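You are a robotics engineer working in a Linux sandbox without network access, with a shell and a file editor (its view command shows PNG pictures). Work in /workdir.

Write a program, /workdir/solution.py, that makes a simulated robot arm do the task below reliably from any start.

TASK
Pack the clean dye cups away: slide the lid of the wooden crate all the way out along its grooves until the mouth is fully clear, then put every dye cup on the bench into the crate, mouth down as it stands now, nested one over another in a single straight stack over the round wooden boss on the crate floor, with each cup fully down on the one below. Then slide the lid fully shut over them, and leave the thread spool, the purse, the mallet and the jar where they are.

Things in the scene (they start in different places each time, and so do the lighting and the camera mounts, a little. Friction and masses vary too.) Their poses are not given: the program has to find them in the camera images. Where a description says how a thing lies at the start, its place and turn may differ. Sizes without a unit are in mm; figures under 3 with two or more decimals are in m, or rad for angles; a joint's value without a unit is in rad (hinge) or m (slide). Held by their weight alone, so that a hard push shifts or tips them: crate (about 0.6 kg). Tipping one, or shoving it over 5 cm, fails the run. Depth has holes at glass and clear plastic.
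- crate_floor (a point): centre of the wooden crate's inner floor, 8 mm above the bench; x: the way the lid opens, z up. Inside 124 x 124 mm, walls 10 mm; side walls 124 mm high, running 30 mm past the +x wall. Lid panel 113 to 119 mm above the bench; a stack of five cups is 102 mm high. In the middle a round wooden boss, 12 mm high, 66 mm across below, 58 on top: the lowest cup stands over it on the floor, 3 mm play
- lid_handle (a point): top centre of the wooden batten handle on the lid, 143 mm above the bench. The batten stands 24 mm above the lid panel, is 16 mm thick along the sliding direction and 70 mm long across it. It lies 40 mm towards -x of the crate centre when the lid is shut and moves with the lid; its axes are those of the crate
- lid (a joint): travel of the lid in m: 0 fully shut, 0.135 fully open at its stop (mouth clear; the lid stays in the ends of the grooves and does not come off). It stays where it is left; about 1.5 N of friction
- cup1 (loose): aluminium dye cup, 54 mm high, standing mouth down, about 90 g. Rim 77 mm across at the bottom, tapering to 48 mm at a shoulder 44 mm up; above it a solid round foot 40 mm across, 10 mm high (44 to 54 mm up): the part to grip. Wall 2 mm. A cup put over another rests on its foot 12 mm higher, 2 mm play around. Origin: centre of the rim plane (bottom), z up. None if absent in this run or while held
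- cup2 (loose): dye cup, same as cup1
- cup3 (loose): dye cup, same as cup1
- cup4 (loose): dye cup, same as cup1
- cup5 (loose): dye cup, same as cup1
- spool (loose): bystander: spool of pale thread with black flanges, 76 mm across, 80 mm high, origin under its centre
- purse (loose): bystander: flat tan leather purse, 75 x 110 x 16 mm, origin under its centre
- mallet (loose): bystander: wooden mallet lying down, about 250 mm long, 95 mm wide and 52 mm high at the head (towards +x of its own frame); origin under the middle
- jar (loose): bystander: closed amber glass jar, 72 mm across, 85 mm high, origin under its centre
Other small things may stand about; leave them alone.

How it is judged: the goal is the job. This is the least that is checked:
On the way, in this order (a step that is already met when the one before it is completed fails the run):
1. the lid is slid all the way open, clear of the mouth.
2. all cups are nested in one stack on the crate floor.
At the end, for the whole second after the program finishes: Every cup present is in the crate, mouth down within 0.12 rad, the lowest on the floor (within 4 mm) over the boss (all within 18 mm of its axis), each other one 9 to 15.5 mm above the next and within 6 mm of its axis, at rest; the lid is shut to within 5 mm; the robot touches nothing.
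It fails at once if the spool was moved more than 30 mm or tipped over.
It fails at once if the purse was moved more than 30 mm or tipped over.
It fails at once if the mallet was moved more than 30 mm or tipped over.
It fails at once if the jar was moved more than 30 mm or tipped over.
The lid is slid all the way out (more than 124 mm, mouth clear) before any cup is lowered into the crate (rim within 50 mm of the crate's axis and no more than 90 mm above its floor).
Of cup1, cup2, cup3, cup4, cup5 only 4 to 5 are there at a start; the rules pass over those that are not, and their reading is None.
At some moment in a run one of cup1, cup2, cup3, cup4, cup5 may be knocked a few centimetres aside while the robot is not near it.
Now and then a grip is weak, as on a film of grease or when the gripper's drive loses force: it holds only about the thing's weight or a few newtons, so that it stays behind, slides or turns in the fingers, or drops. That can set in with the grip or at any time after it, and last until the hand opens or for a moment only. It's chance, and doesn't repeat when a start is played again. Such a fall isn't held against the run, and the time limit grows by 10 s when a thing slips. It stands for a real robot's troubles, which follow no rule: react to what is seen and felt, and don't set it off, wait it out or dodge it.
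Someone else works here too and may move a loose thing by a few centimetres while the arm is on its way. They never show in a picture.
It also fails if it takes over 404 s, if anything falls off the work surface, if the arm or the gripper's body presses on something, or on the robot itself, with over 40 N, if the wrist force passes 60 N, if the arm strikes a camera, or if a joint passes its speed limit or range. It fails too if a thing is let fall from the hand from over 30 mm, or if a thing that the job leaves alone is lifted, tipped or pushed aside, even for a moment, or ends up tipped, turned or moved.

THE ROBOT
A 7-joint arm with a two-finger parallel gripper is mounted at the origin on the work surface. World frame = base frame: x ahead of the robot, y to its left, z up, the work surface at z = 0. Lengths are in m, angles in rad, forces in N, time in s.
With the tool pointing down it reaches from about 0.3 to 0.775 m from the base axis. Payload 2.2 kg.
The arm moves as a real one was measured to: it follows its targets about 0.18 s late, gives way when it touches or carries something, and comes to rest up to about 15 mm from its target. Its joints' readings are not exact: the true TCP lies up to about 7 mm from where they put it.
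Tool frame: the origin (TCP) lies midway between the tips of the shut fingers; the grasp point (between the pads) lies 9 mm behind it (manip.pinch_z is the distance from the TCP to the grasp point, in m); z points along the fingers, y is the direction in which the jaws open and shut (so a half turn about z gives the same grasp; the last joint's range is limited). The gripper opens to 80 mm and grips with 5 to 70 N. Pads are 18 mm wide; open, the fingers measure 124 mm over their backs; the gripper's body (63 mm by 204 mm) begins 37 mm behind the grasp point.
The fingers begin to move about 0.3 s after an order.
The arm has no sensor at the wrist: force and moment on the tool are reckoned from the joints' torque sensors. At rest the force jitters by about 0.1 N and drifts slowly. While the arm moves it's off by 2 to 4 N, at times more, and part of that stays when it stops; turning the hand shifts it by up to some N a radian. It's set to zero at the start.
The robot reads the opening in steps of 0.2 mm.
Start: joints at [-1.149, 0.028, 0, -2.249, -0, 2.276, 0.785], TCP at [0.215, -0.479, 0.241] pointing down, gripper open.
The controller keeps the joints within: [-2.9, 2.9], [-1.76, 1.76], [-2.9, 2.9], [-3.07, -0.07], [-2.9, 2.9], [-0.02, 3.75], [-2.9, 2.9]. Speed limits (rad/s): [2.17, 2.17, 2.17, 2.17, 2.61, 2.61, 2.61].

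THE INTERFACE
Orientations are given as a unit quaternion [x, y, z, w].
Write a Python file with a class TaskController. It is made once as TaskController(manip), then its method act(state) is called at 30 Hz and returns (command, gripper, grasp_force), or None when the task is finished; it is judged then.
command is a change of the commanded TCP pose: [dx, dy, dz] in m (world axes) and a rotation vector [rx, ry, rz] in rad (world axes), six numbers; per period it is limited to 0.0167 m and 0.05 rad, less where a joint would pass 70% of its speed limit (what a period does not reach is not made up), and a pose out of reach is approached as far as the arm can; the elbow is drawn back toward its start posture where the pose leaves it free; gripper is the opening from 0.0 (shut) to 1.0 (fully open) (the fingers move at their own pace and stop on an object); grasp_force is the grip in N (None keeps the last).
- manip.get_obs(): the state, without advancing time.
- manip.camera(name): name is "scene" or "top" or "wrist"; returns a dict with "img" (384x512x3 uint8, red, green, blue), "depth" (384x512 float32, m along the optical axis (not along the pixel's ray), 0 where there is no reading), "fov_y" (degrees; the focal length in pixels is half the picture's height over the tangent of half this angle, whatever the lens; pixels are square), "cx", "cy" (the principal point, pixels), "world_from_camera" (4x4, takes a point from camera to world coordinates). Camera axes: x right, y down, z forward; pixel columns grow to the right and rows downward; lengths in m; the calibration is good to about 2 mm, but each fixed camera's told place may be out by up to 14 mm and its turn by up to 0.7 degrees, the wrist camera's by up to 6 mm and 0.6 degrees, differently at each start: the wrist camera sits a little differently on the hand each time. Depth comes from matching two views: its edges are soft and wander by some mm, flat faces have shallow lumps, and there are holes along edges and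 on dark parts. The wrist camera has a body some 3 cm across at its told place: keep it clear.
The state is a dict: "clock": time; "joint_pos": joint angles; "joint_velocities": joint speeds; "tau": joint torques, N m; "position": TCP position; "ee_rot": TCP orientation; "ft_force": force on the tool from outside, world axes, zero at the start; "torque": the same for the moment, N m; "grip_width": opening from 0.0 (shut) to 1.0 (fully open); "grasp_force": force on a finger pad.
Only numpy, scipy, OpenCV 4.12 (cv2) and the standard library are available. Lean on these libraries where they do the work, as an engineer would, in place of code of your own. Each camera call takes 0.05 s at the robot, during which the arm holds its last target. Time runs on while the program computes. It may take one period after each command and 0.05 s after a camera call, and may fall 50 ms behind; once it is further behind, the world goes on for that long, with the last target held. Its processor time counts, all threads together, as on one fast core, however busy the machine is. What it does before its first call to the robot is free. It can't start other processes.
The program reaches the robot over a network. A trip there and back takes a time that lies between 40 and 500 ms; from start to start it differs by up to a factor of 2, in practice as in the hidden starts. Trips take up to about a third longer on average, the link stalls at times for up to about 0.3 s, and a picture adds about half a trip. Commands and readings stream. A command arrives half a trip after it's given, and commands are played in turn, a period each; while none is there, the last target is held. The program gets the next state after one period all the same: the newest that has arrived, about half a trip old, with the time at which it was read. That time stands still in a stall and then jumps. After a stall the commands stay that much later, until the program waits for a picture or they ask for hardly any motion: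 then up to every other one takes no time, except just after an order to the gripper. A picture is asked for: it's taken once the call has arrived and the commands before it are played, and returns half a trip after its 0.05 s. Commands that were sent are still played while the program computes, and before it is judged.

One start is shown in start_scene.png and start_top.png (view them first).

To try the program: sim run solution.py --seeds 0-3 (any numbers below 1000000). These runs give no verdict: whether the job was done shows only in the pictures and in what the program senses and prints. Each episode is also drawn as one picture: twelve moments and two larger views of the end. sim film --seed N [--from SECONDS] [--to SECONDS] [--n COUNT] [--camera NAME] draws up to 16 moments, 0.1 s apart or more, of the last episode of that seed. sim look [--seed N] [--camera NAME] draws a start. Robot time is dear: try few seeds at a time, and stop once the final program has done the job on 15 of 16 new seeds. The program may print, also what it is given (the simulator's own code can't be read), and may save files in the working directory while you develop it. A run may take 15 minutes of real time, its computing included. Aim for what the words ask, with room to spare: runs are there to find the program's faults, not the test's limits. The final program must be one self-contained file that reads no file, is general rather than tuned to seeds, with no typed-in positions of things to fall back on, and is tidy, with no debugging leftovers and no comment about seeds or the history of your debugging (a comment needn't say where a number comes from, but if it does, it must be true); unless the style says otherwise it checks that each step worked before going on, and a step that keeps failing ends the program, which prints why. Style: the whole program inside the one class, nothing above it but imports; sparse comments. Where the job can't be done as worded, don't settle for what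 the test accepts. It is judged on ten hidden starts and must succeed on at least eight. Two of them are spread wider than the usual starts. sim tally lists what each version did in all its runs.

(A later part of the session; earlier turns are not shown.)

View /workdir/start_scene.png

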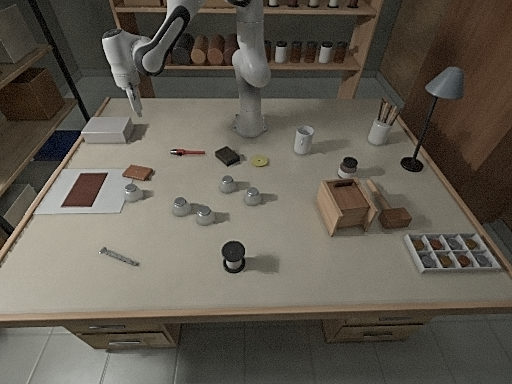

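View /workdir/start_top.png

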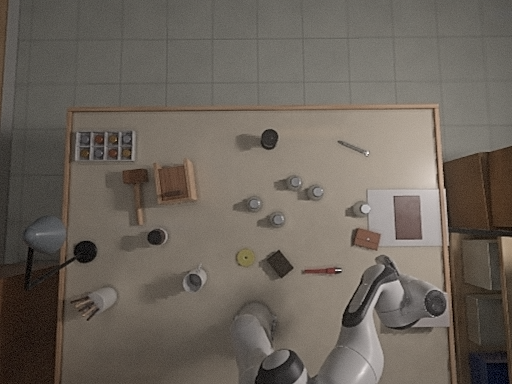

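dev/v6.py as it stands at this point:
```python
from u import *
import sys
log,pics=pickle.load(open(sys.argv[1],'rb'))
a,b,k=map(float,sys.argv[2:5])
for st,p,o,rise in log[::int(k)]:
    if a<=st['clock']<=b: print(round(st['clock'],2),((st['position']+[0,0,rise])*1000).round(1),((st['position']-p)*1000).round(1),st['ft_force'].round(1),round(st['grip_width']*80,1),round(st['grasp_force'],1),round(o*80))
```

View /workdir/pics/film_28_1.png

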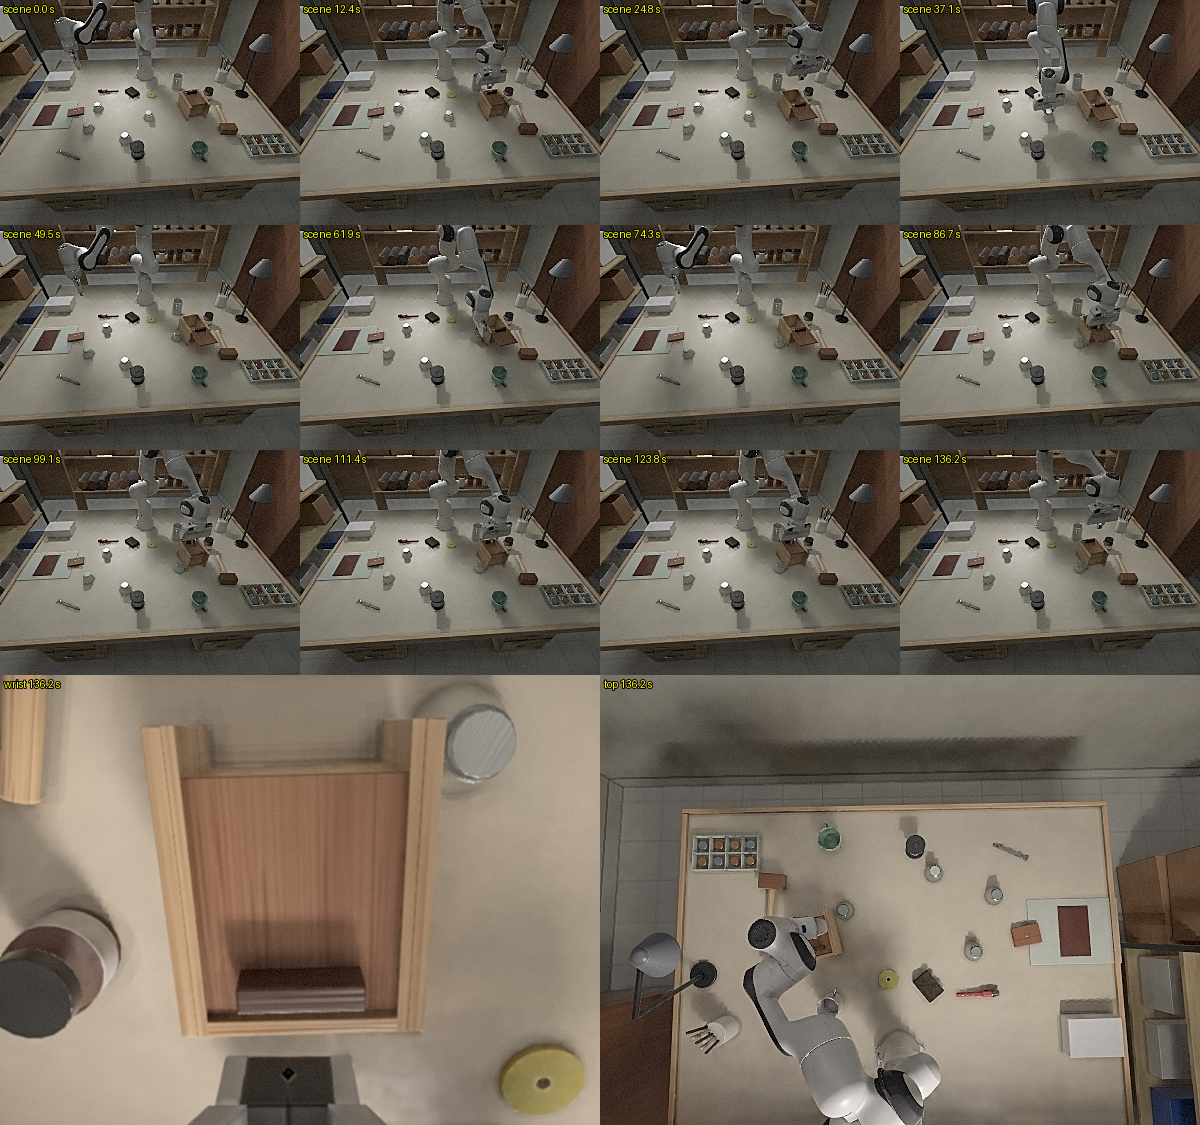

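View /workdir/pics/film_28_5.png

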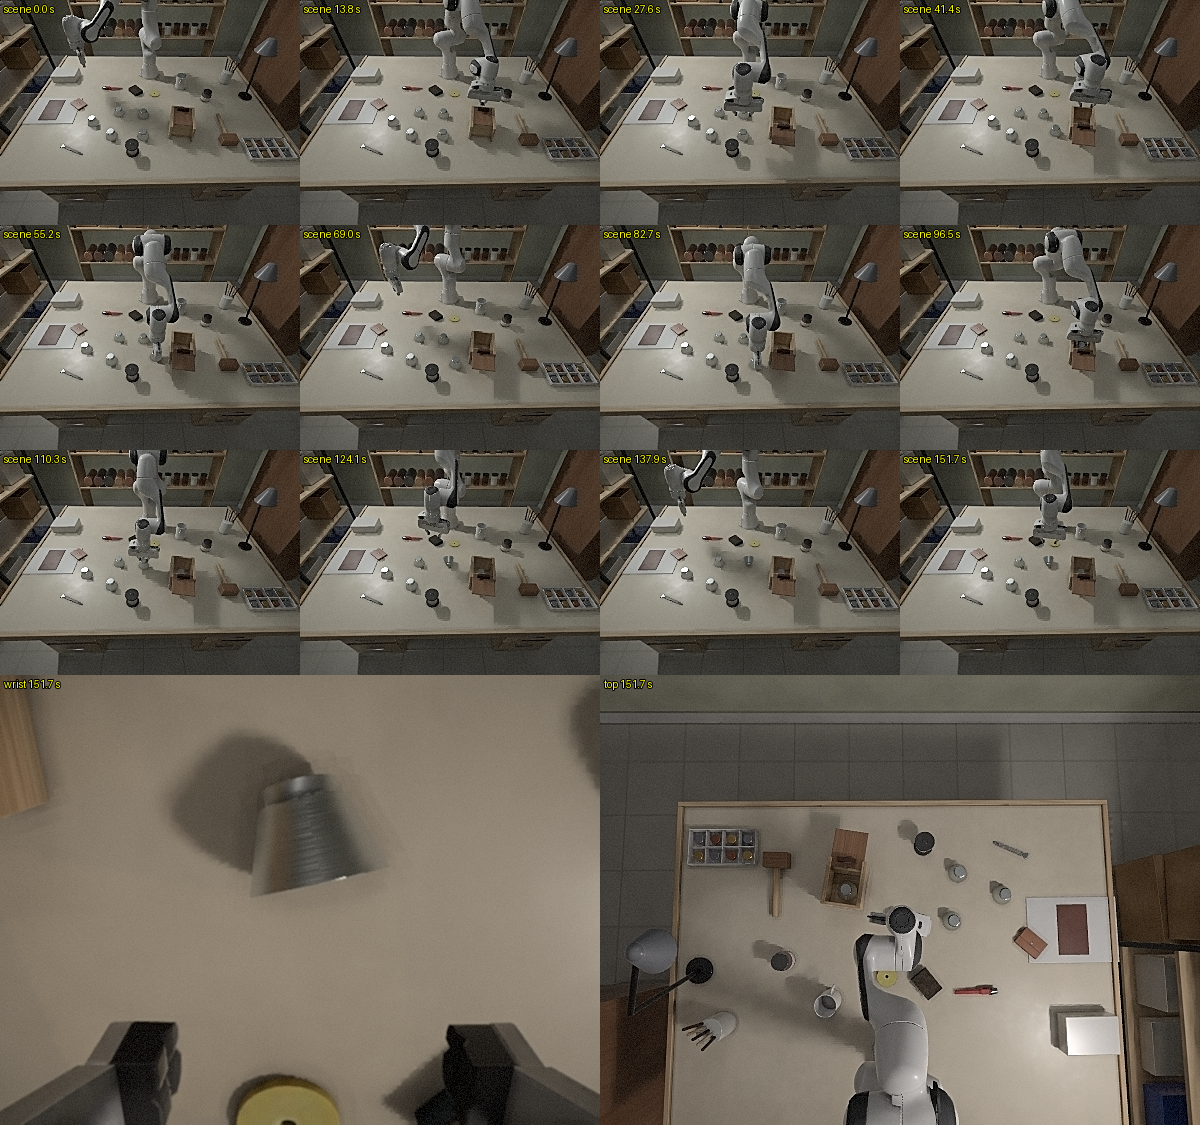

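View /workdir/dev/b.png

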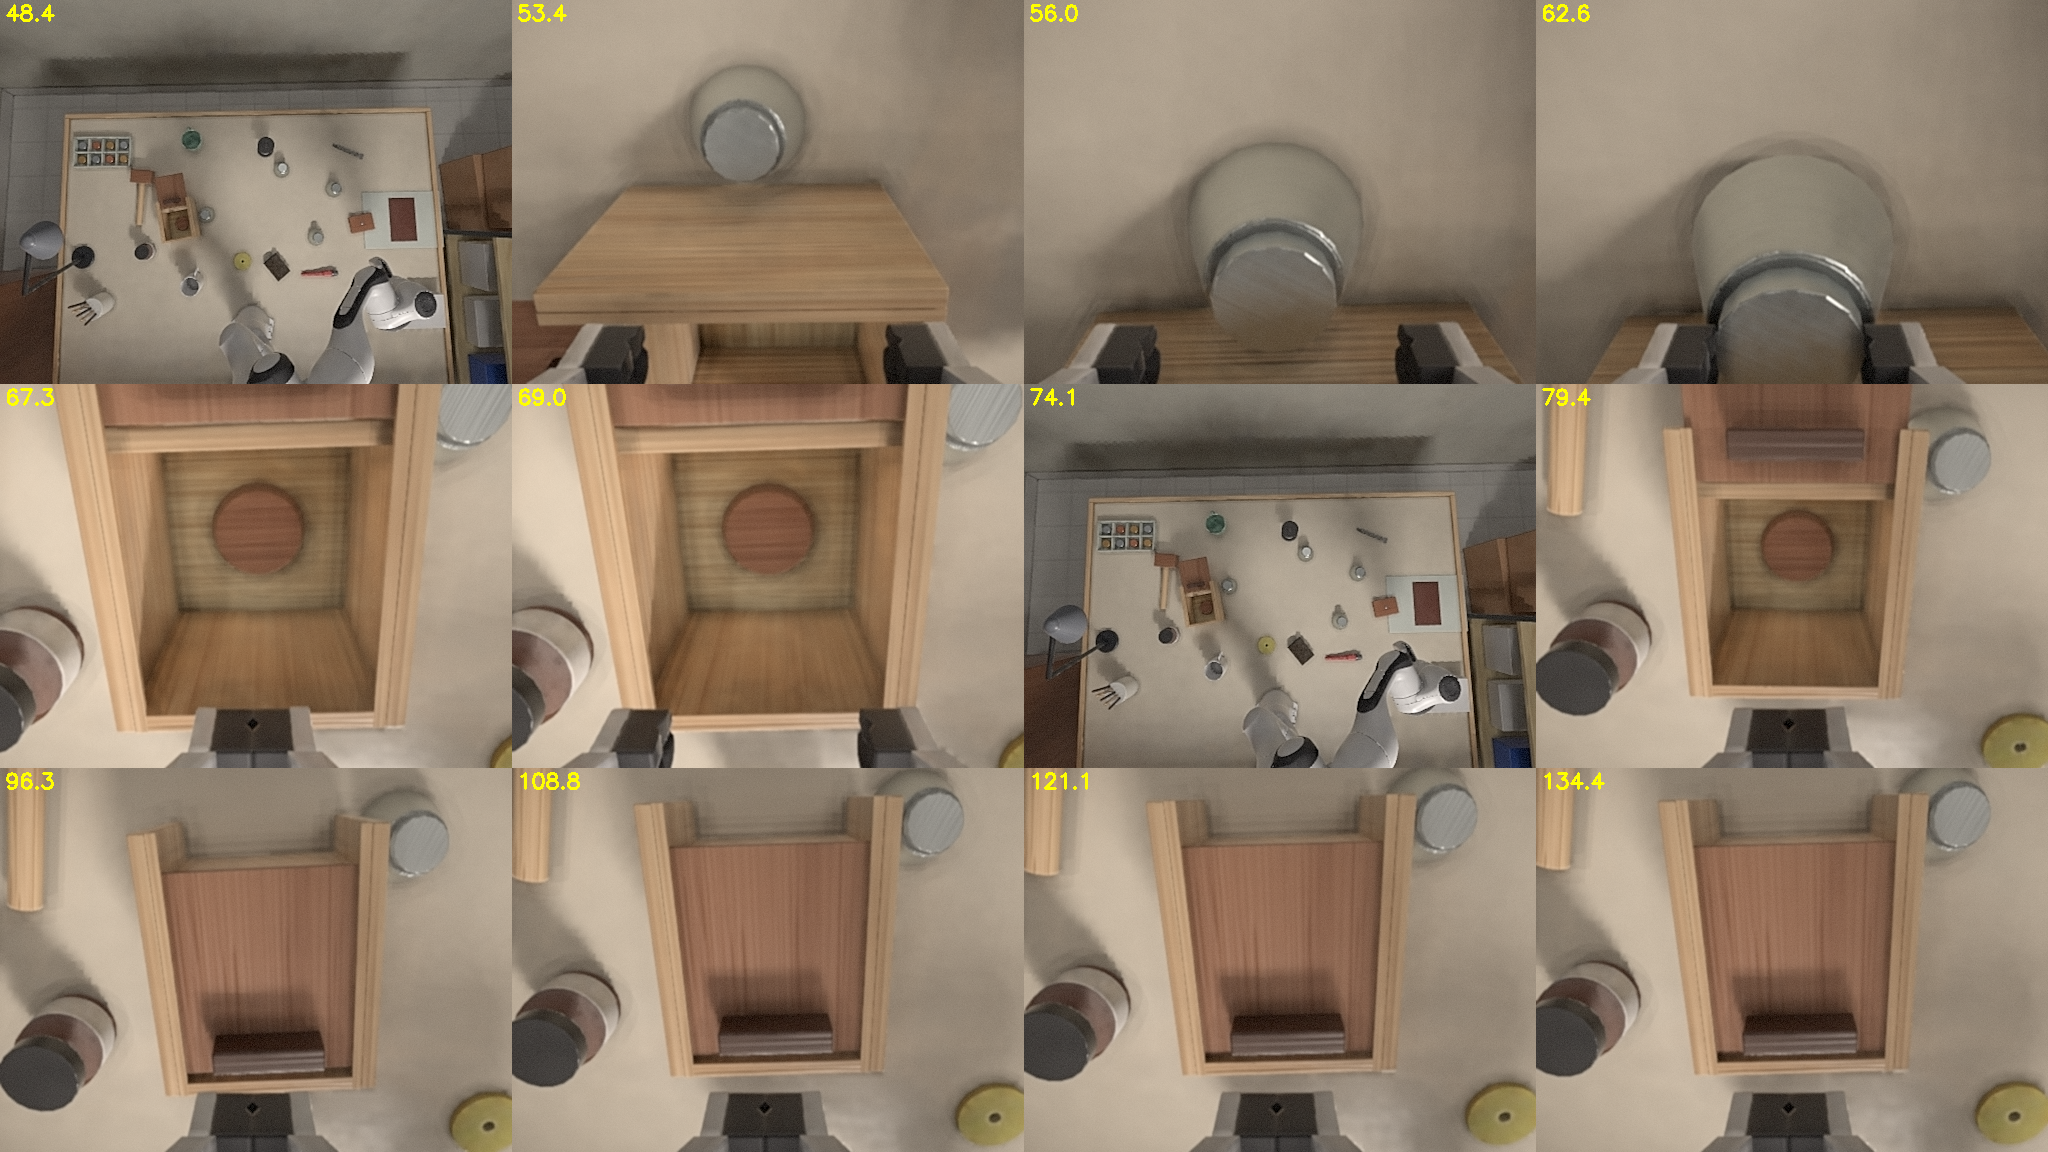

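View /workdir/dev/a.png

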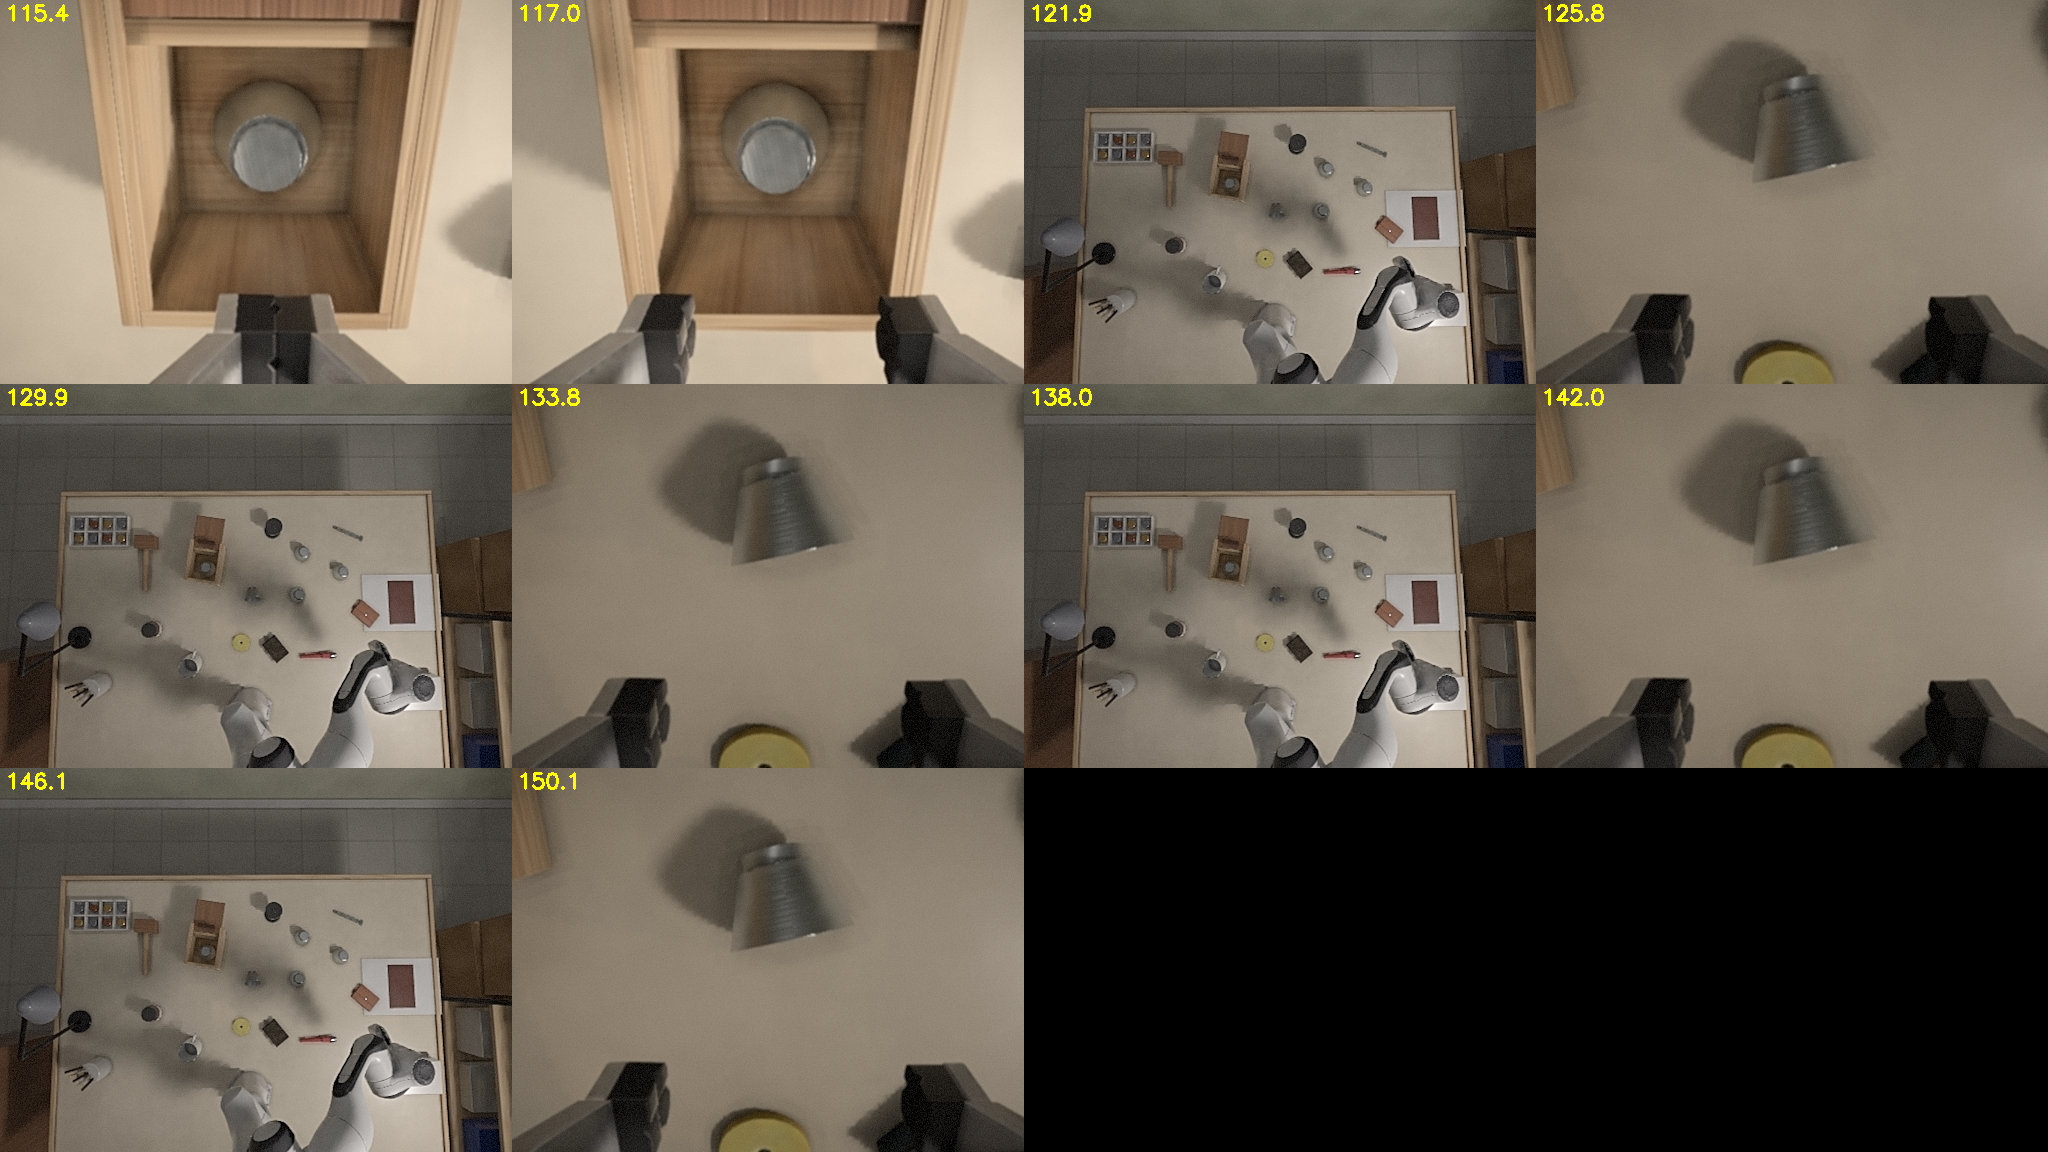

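```bash
cd /workdir; sim film --seed 5 --from 113.2 --to 114.7 --n 16; cd dev; python3 v6.py ../data/run_7824162352.pkl 83 94 8;echo;python3 v6.py ../data/run_7824162352.pkl 100 106 8; python3 v6.py ../data/run_7824060814.pkl 112.8 114.4 2
```

```text
picture: /workdir/pics/part_1_5.png
83.15 [571.9 328.3 136.6] [-4.4 -4.6  0.5] [ 4.3  8.  -0.9] 0.5 0.0 0
83.42 [572.2 328.6 137. ] [-4.  -4.2  0.8] [ 4.4  8.3 -2.4] 0.5 0.0 0
83.68 [572.2 328.6 136.9] [-2.6 -4.   0.8] [ 4.1  8.3 -2.7] 0.5 0.0 0
83.95 [572.2 328.6 136.8] [ 0.3 -3.5  0.9] [ 4.   8.2 -2.7] 0.5 0.0 0
84.22 [572.  328.9 136.8] [ 4.2 -2.5  1.1] [ 3.6  8.4 -2.4] 0.5 0.0 0
84.48 [571.5 329.7 136.7] [ 9.1 -0.8  1.3] [ 3.1  7.7 -2. ] 0.5 0.0 0
84.75 [570.7 331.  136.7] [14.7  1.5  1.6] [ 2.8  7.6 -1.7] 0.5 0.0 0
85.02 [569.  332.4 135.4] [20.2  4.1  0.8] [ 3.8  8.1 -0.2] 0.5 0.0 0
85.28 [565.  332.7 131.8] [24.1  5.7 -2.5] [ 1.2  8.3 -0.1] 0.5 0.0 0
85.55 [558.7 331.9 131.2] [26.3  6.4 -2.6] [ 3.1  8.6 -0.3] 0.5 0.0 0
85.82 [553.5 331.2 131.3] [29.9  7.  -2.1] [ 3.7  7.5 -0.4] 0.5 0.8 0
86.08 [546.  330.  131.2] [31.5  7.4 -1.7] [4.3 8.1 0.4] 0.5 0.8 0
86.35 [537.5 328.6 131.1] [32.2  7.5 -1.3] [5.1 9.6 0.4] 0.5 0.8 0
86.62 [528.7 327.2 131. ] [32.4  7.6 -0.9] [ 4.   6.8 -0.8] 0.5 0.9 0
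86.88 [519.7 325.8 131. ] [32.3  7.6 -0.5] [4.7 8.3 0.5] 0.5 0.9 0
87.15 [510.7 324.4 130.9] [31.8  7.6 -0.1] [4.2 6.6 0.8] 0.5 0.9 0
87.42 [501.9 323.  130.8] [30.9  7.5  0.2] [4.3 8.3 2.5] 0.5 0.9 0
87.68 [493.4 321.6 130.7] [29.6  7.3  0.5] [4.3 9.2 1.7] 0.5 0.9 0
87.95 [485.4 320.3 130.6] [28.   7.1  0.7] [3.  8.2 3.1] 0.5 0.9 0
88.22 [477.9 319.1 130.5] [25.9  6.8  0.9] [5.3 9.2 1.3] 0.5 0.8 0
88.48 [471.2 317.9 130.1] [23.4  6.3  0.8] [5.7 8.3 2.5] 0.5 0.8 0
88.75 [465.4 316.9 129.8] [20.5  5.7  0.5] [4.7 9.  2.1] 0.5 0.8 0
89.02 [460.7 316.  129.5] [17.2  5.1  0.4] [3.6 8.9 2.1] 0.5 0.8 0
89.28 [457.3 315.4 129.3] [13.9  4.5  0.2] [4.2 8.  3. ] 0.5 0.8 0
89.55 [455.2 315.  129.2] [11.8  4.1  0.1] [4.1 9.5 3. ] 0.5 0.8 0
89.82 [454.6 314.9 129.2] [11.2  4.   0.1] [4.6 9.8 2.6] 0.5 0.8 0
90.08 [454.6 314.9 129.2] [11.7  4.2  0. ] [ 4.6 10.   2.3] 0.5 0.8 0
90.35 [454.6 314.9 129.2] [17.   6.3 -0.2] [4.4 9.8 2.1] 0.5 0.8 0
90.62 [454.5 314.8 129.1] [25.2  9.5 -0.5] [4.8 9.7 1.6] 0.5 0.8 0
90.88 [451.2 314.  128.8] [29.5 11.7 -1. ] [4.8 9.1 1.2] 0.5 0.8 0
91.15 [443.5 312.4 128.6] [25.2 11.4 -1.4] [5.  9.9 2.6] 0.5 0.9 0
91.42 [435.1 309.4 128.3] [16.8  8.5 -1.6] [ 4.6 10.7  1.9] 0.5 0.8 0
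91.68 [429.5 306.9 128.2] [11.2  5.9 -1.8] [5.4 9.8 1.4] 0.5 0.8 0
91.95 [428.5 306.2 128.1] [10.2  5.2 -1.9] [5.4 9.9 1. ] 0.5 0.8 0
92.22 [428.5 306.  128. ] [13.1  6.7 -3.8] [ 5.6 10.1  0.5] 0.5 0.7 0
92.48 [428.5 306.  128. ] [13.2  6.8 -3.9] [5.5 9.9 0.6] 0.5 0.7 0
92.75 [427.1 305.1 128.1] [11.8  6.  -3.9] [ 5.3  8.9 -1. ] 0.5 0.8 0
93.02 [425.2 303.3 128. ] [ 9.9  4.2 -3.9] [ 4.9  8.9 -0.8] 0.5 0.7 0
93.28 [425.1 303.2 128. ] [ 0.7  2.5 -5.2] [ 4.9  8.9 -0.6] 0.5 0.7 0
93.55 [425.1 303.2 128. ] [-17.8  -0.8  -7.9] [ 4.9  8.8 -0.8] 0.5 0.7 0
93.82 [426.1 301.9 128.2] [-16.8  -2.1 -32. ] [2.1 8.3 1.2] 0.5 0.0 0

100.07 [440.8 302.5 132.4] [ 2.8 -1.7  3.1] [ 2.6  6.2 -1. ] 0.5 0.0 0
100.33 [441.3 302.8 132.7] [ 3.2 -1.3  3.3] [ 1.6  7.3 -0.6] 0.5 0.0 0
100.6 [441.4 302.8 132.7] [ 3.2 -1.4  3.7] [ 1.2  7.5 -0.4] 0.5 0.0 0
100.87 [441.4 302.8 132.7] [ 3.  -1.8  5.8] [ 1.2  7.6 -0.5] 0.5 0.0 0
101.13 [441.4 302.9 132.6] [ 3.1 -1.8  5.8] [0.9 7.6 0.7] 0.5 0.0 0
101.4 [441.3 302.9 130.3] [ 3.  -1.8  3.5] [ 2.6  6.5 -0.8] 0.5 0.0 0
101.67 [441.3 302.9 129.9] [ 3.9 -1.6  3.1] [ 3.4  6.5 -1.3] 0.5 0.0 0
101.93 [441.3 302.9 129.9] [11.3 -0.3  3. ] [ 3.1  6.6 -1.3] 0.5 0.0 0
102.2 [441.3 302.9 129.9] [18.8  1.   3. ] [ 3.5  6.7 -1.2] 0.5 0.0 0
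102.47 [438.3 303.3 127.8] [16.6  1.6  0.9] [4.1 7.1 0.7] 0.5 0.0 0
102.73 [432.3 303.3 123.2] [10.6  1.6 -3.8] [ 3.1  7.4 -0.1] 0.5 0.0 0
103.0 [430.1 302.9 122.6] [ 8.3  1.1 -4.3] [3.3 9.7 0.2] 0.5 0.0 0
103.27 [430.  302.8 123.1] [ 8.9  1.3 -4.3] [ 3.4 10.2  0.8] 0.5 0.0 0
103.53 [429.9 302.8 123. ] [13.9  3.2 -8.2] [ 3.3 10.   0.5] 0.5 0.0 0
103.8 [429.8 302.7 123.1] [ 17.3   4.5 -10.8] [3.6 9.9 0.7] 0.5 0.0 0
104.07 [426.9 301.5 125.3] [14.4  3.3 -8.6] [ 4.3  9.3 -0.4] 0.5 0.0 0
104.33 [423.9 299.8 128.8] [11.4  1.7 -5. ] [ 4.3  9.2 -0.7] 0.5 0.7 0
104.6 [423.2 299.4 129.2] [10.7  1.3 -4.7] [ 4.5  9.4 -1.3] 0.5 0.7 0
104.87 [423.2 299.4 129.2] [13.2  1.5 -5.4] [ 4.5  9.1 -1.5] 0.5 0.7 0
105.13 [423.2 299.4 129.2] [13.2  1.4 -5.4] [ 4.5  9.  -1.5] 0.5 0.7 0
105.4 [422.  299.1 129.2] [11.9  1.1 -5.4] [ 5.1  8.8 -1.9] 0.5 0.7 0
105.67 [421.1 298.8 129.4] [11.   0.8 -5.3] [ 4.2  9.  -2.4] 0.5 0.7 0
105.93 [421.1 298.8 129.4] [-7.4 -2.9 -7.9] [ 4.3  8.9 -2.5] 0.5 0.7 0
112.83 [511.  -50.2 183.4] [-18.4 -49.  -16.6] [-0.9 -1.4  0.7] 38.6 30.0 0
112.9 [510. -50. 192.] [-26.2 -64.8  -8. ] [-1.6 -3.2  0.7] 38.6 30.0 0
112.97 [509.3 -49.6 196.9] [-34.3 -81.4  -3.1] [-1.3 -3.8  1.9] 38.6 30.0 0
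113.03 [509.1 -48.1 198.5] [-42.1 -97.6  -1.5] [-2.6 -3.2  0.2] 38.6 30.0 0
113.1 [509.4 -44.8 198.5] [ -49.7 -112.5   -1.5] [-3.6 -4.  -0.9] 38.6 30.0 0
113.16 [510.  -40.1 198.6] [ -56.9 -125.8   -1.4] [-2.2 -4.  -2.1] 38.6 30.0 0
113.22 [512.  -32.2 199.1] [ -62.5 -135.6   -0.9] [-3.1 -4.3 -1.1] 38.6 30.0 0
113.3 [516.1 -19.6 200. ] [ -65.7 -140.1    0. ] [-2.  -6.7  0.3] 38.6 30.0 0
113.37 [521.1  -5.6 200.9] [ -67.6 -142.     0.9] [-1.6 -6.2 -1.3] 38.6 30.0 0
113.43 [527.   10.4 201.6] [ -68.  -140.5    1.6] [-1.9 -5.4 -1.3] 38.6 30.0 0
113.5 [533.4  27.8 202.1] [ -67.  -135.7    2.1] [-0.8 -3.9 -0.6] 38.6 30.0 0
113.57 [540.3  45.9 202.5] [ -64.7 -128.1    2.5] [-2.5 -5.   1.8] 38.6 30.0 0
113.63 [547.4  64.3 202.7] [ -61.  -117.7    2.7] [-1.4 -5.   0.3] 39.3 3.4 0
113.7 [554.7  82.5 202.9] [ -55.9 -104.5    2.9] [-2.1 -5.   1. ] 44.1 0.0 0
113.77 [562.  100.2 203.4] [-49.3 -88.5   3.4] [-1.4 -3.8 -0.2] 50.2 0.0 0
113.83 [569.1 117.2 203.7] [-42.2 -71.6   3.7] [-1.5 -3.2  0.6] 54.6 0.0 0
113.9 [575.8 133.1 203.9] [-35.5 -55.7   3.9] [-2.  -2.4  0.7] 55.5 0.0 0
113.97 [582.1 147.6 203.8] [-29.2 -41.2   3.8] [-0.9 -4.  -0.4] 56.0 0.0 0
114.03 [587.8 160.4 203.4] [-23.5 -28.4   3.4] [-0.9 -2.4 -0.3] 55.3 0.0 0
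114.1 [592.8 171.1 202.8] [-18.5 -17.6   2.8] [-1.6 -2.7  1.2] 50.7 0.0 0
114.17 [597.  179.7 202.1] [-14.3  -9.    2.1] [-1.4 -2.9 -0.1] 44.4 0.0 0
114.22 [599.9 185.1 201.4] [-11.4  -3.6   1.4] [-1.  -3.  -0.5] 38.8 0.0 0
114.3 [602.5 189.  200.5] [-8.8  0.3  0.5] [-0.7 -4.   0.5] 31.3 0.0 0
114.36 [603.9 190.2 200. ] [-7.4  1.4 -0. ] [-1.9 -4.2  0.6] 25.5 0.0 0
```

View /workdir/pics/part_1_5.png

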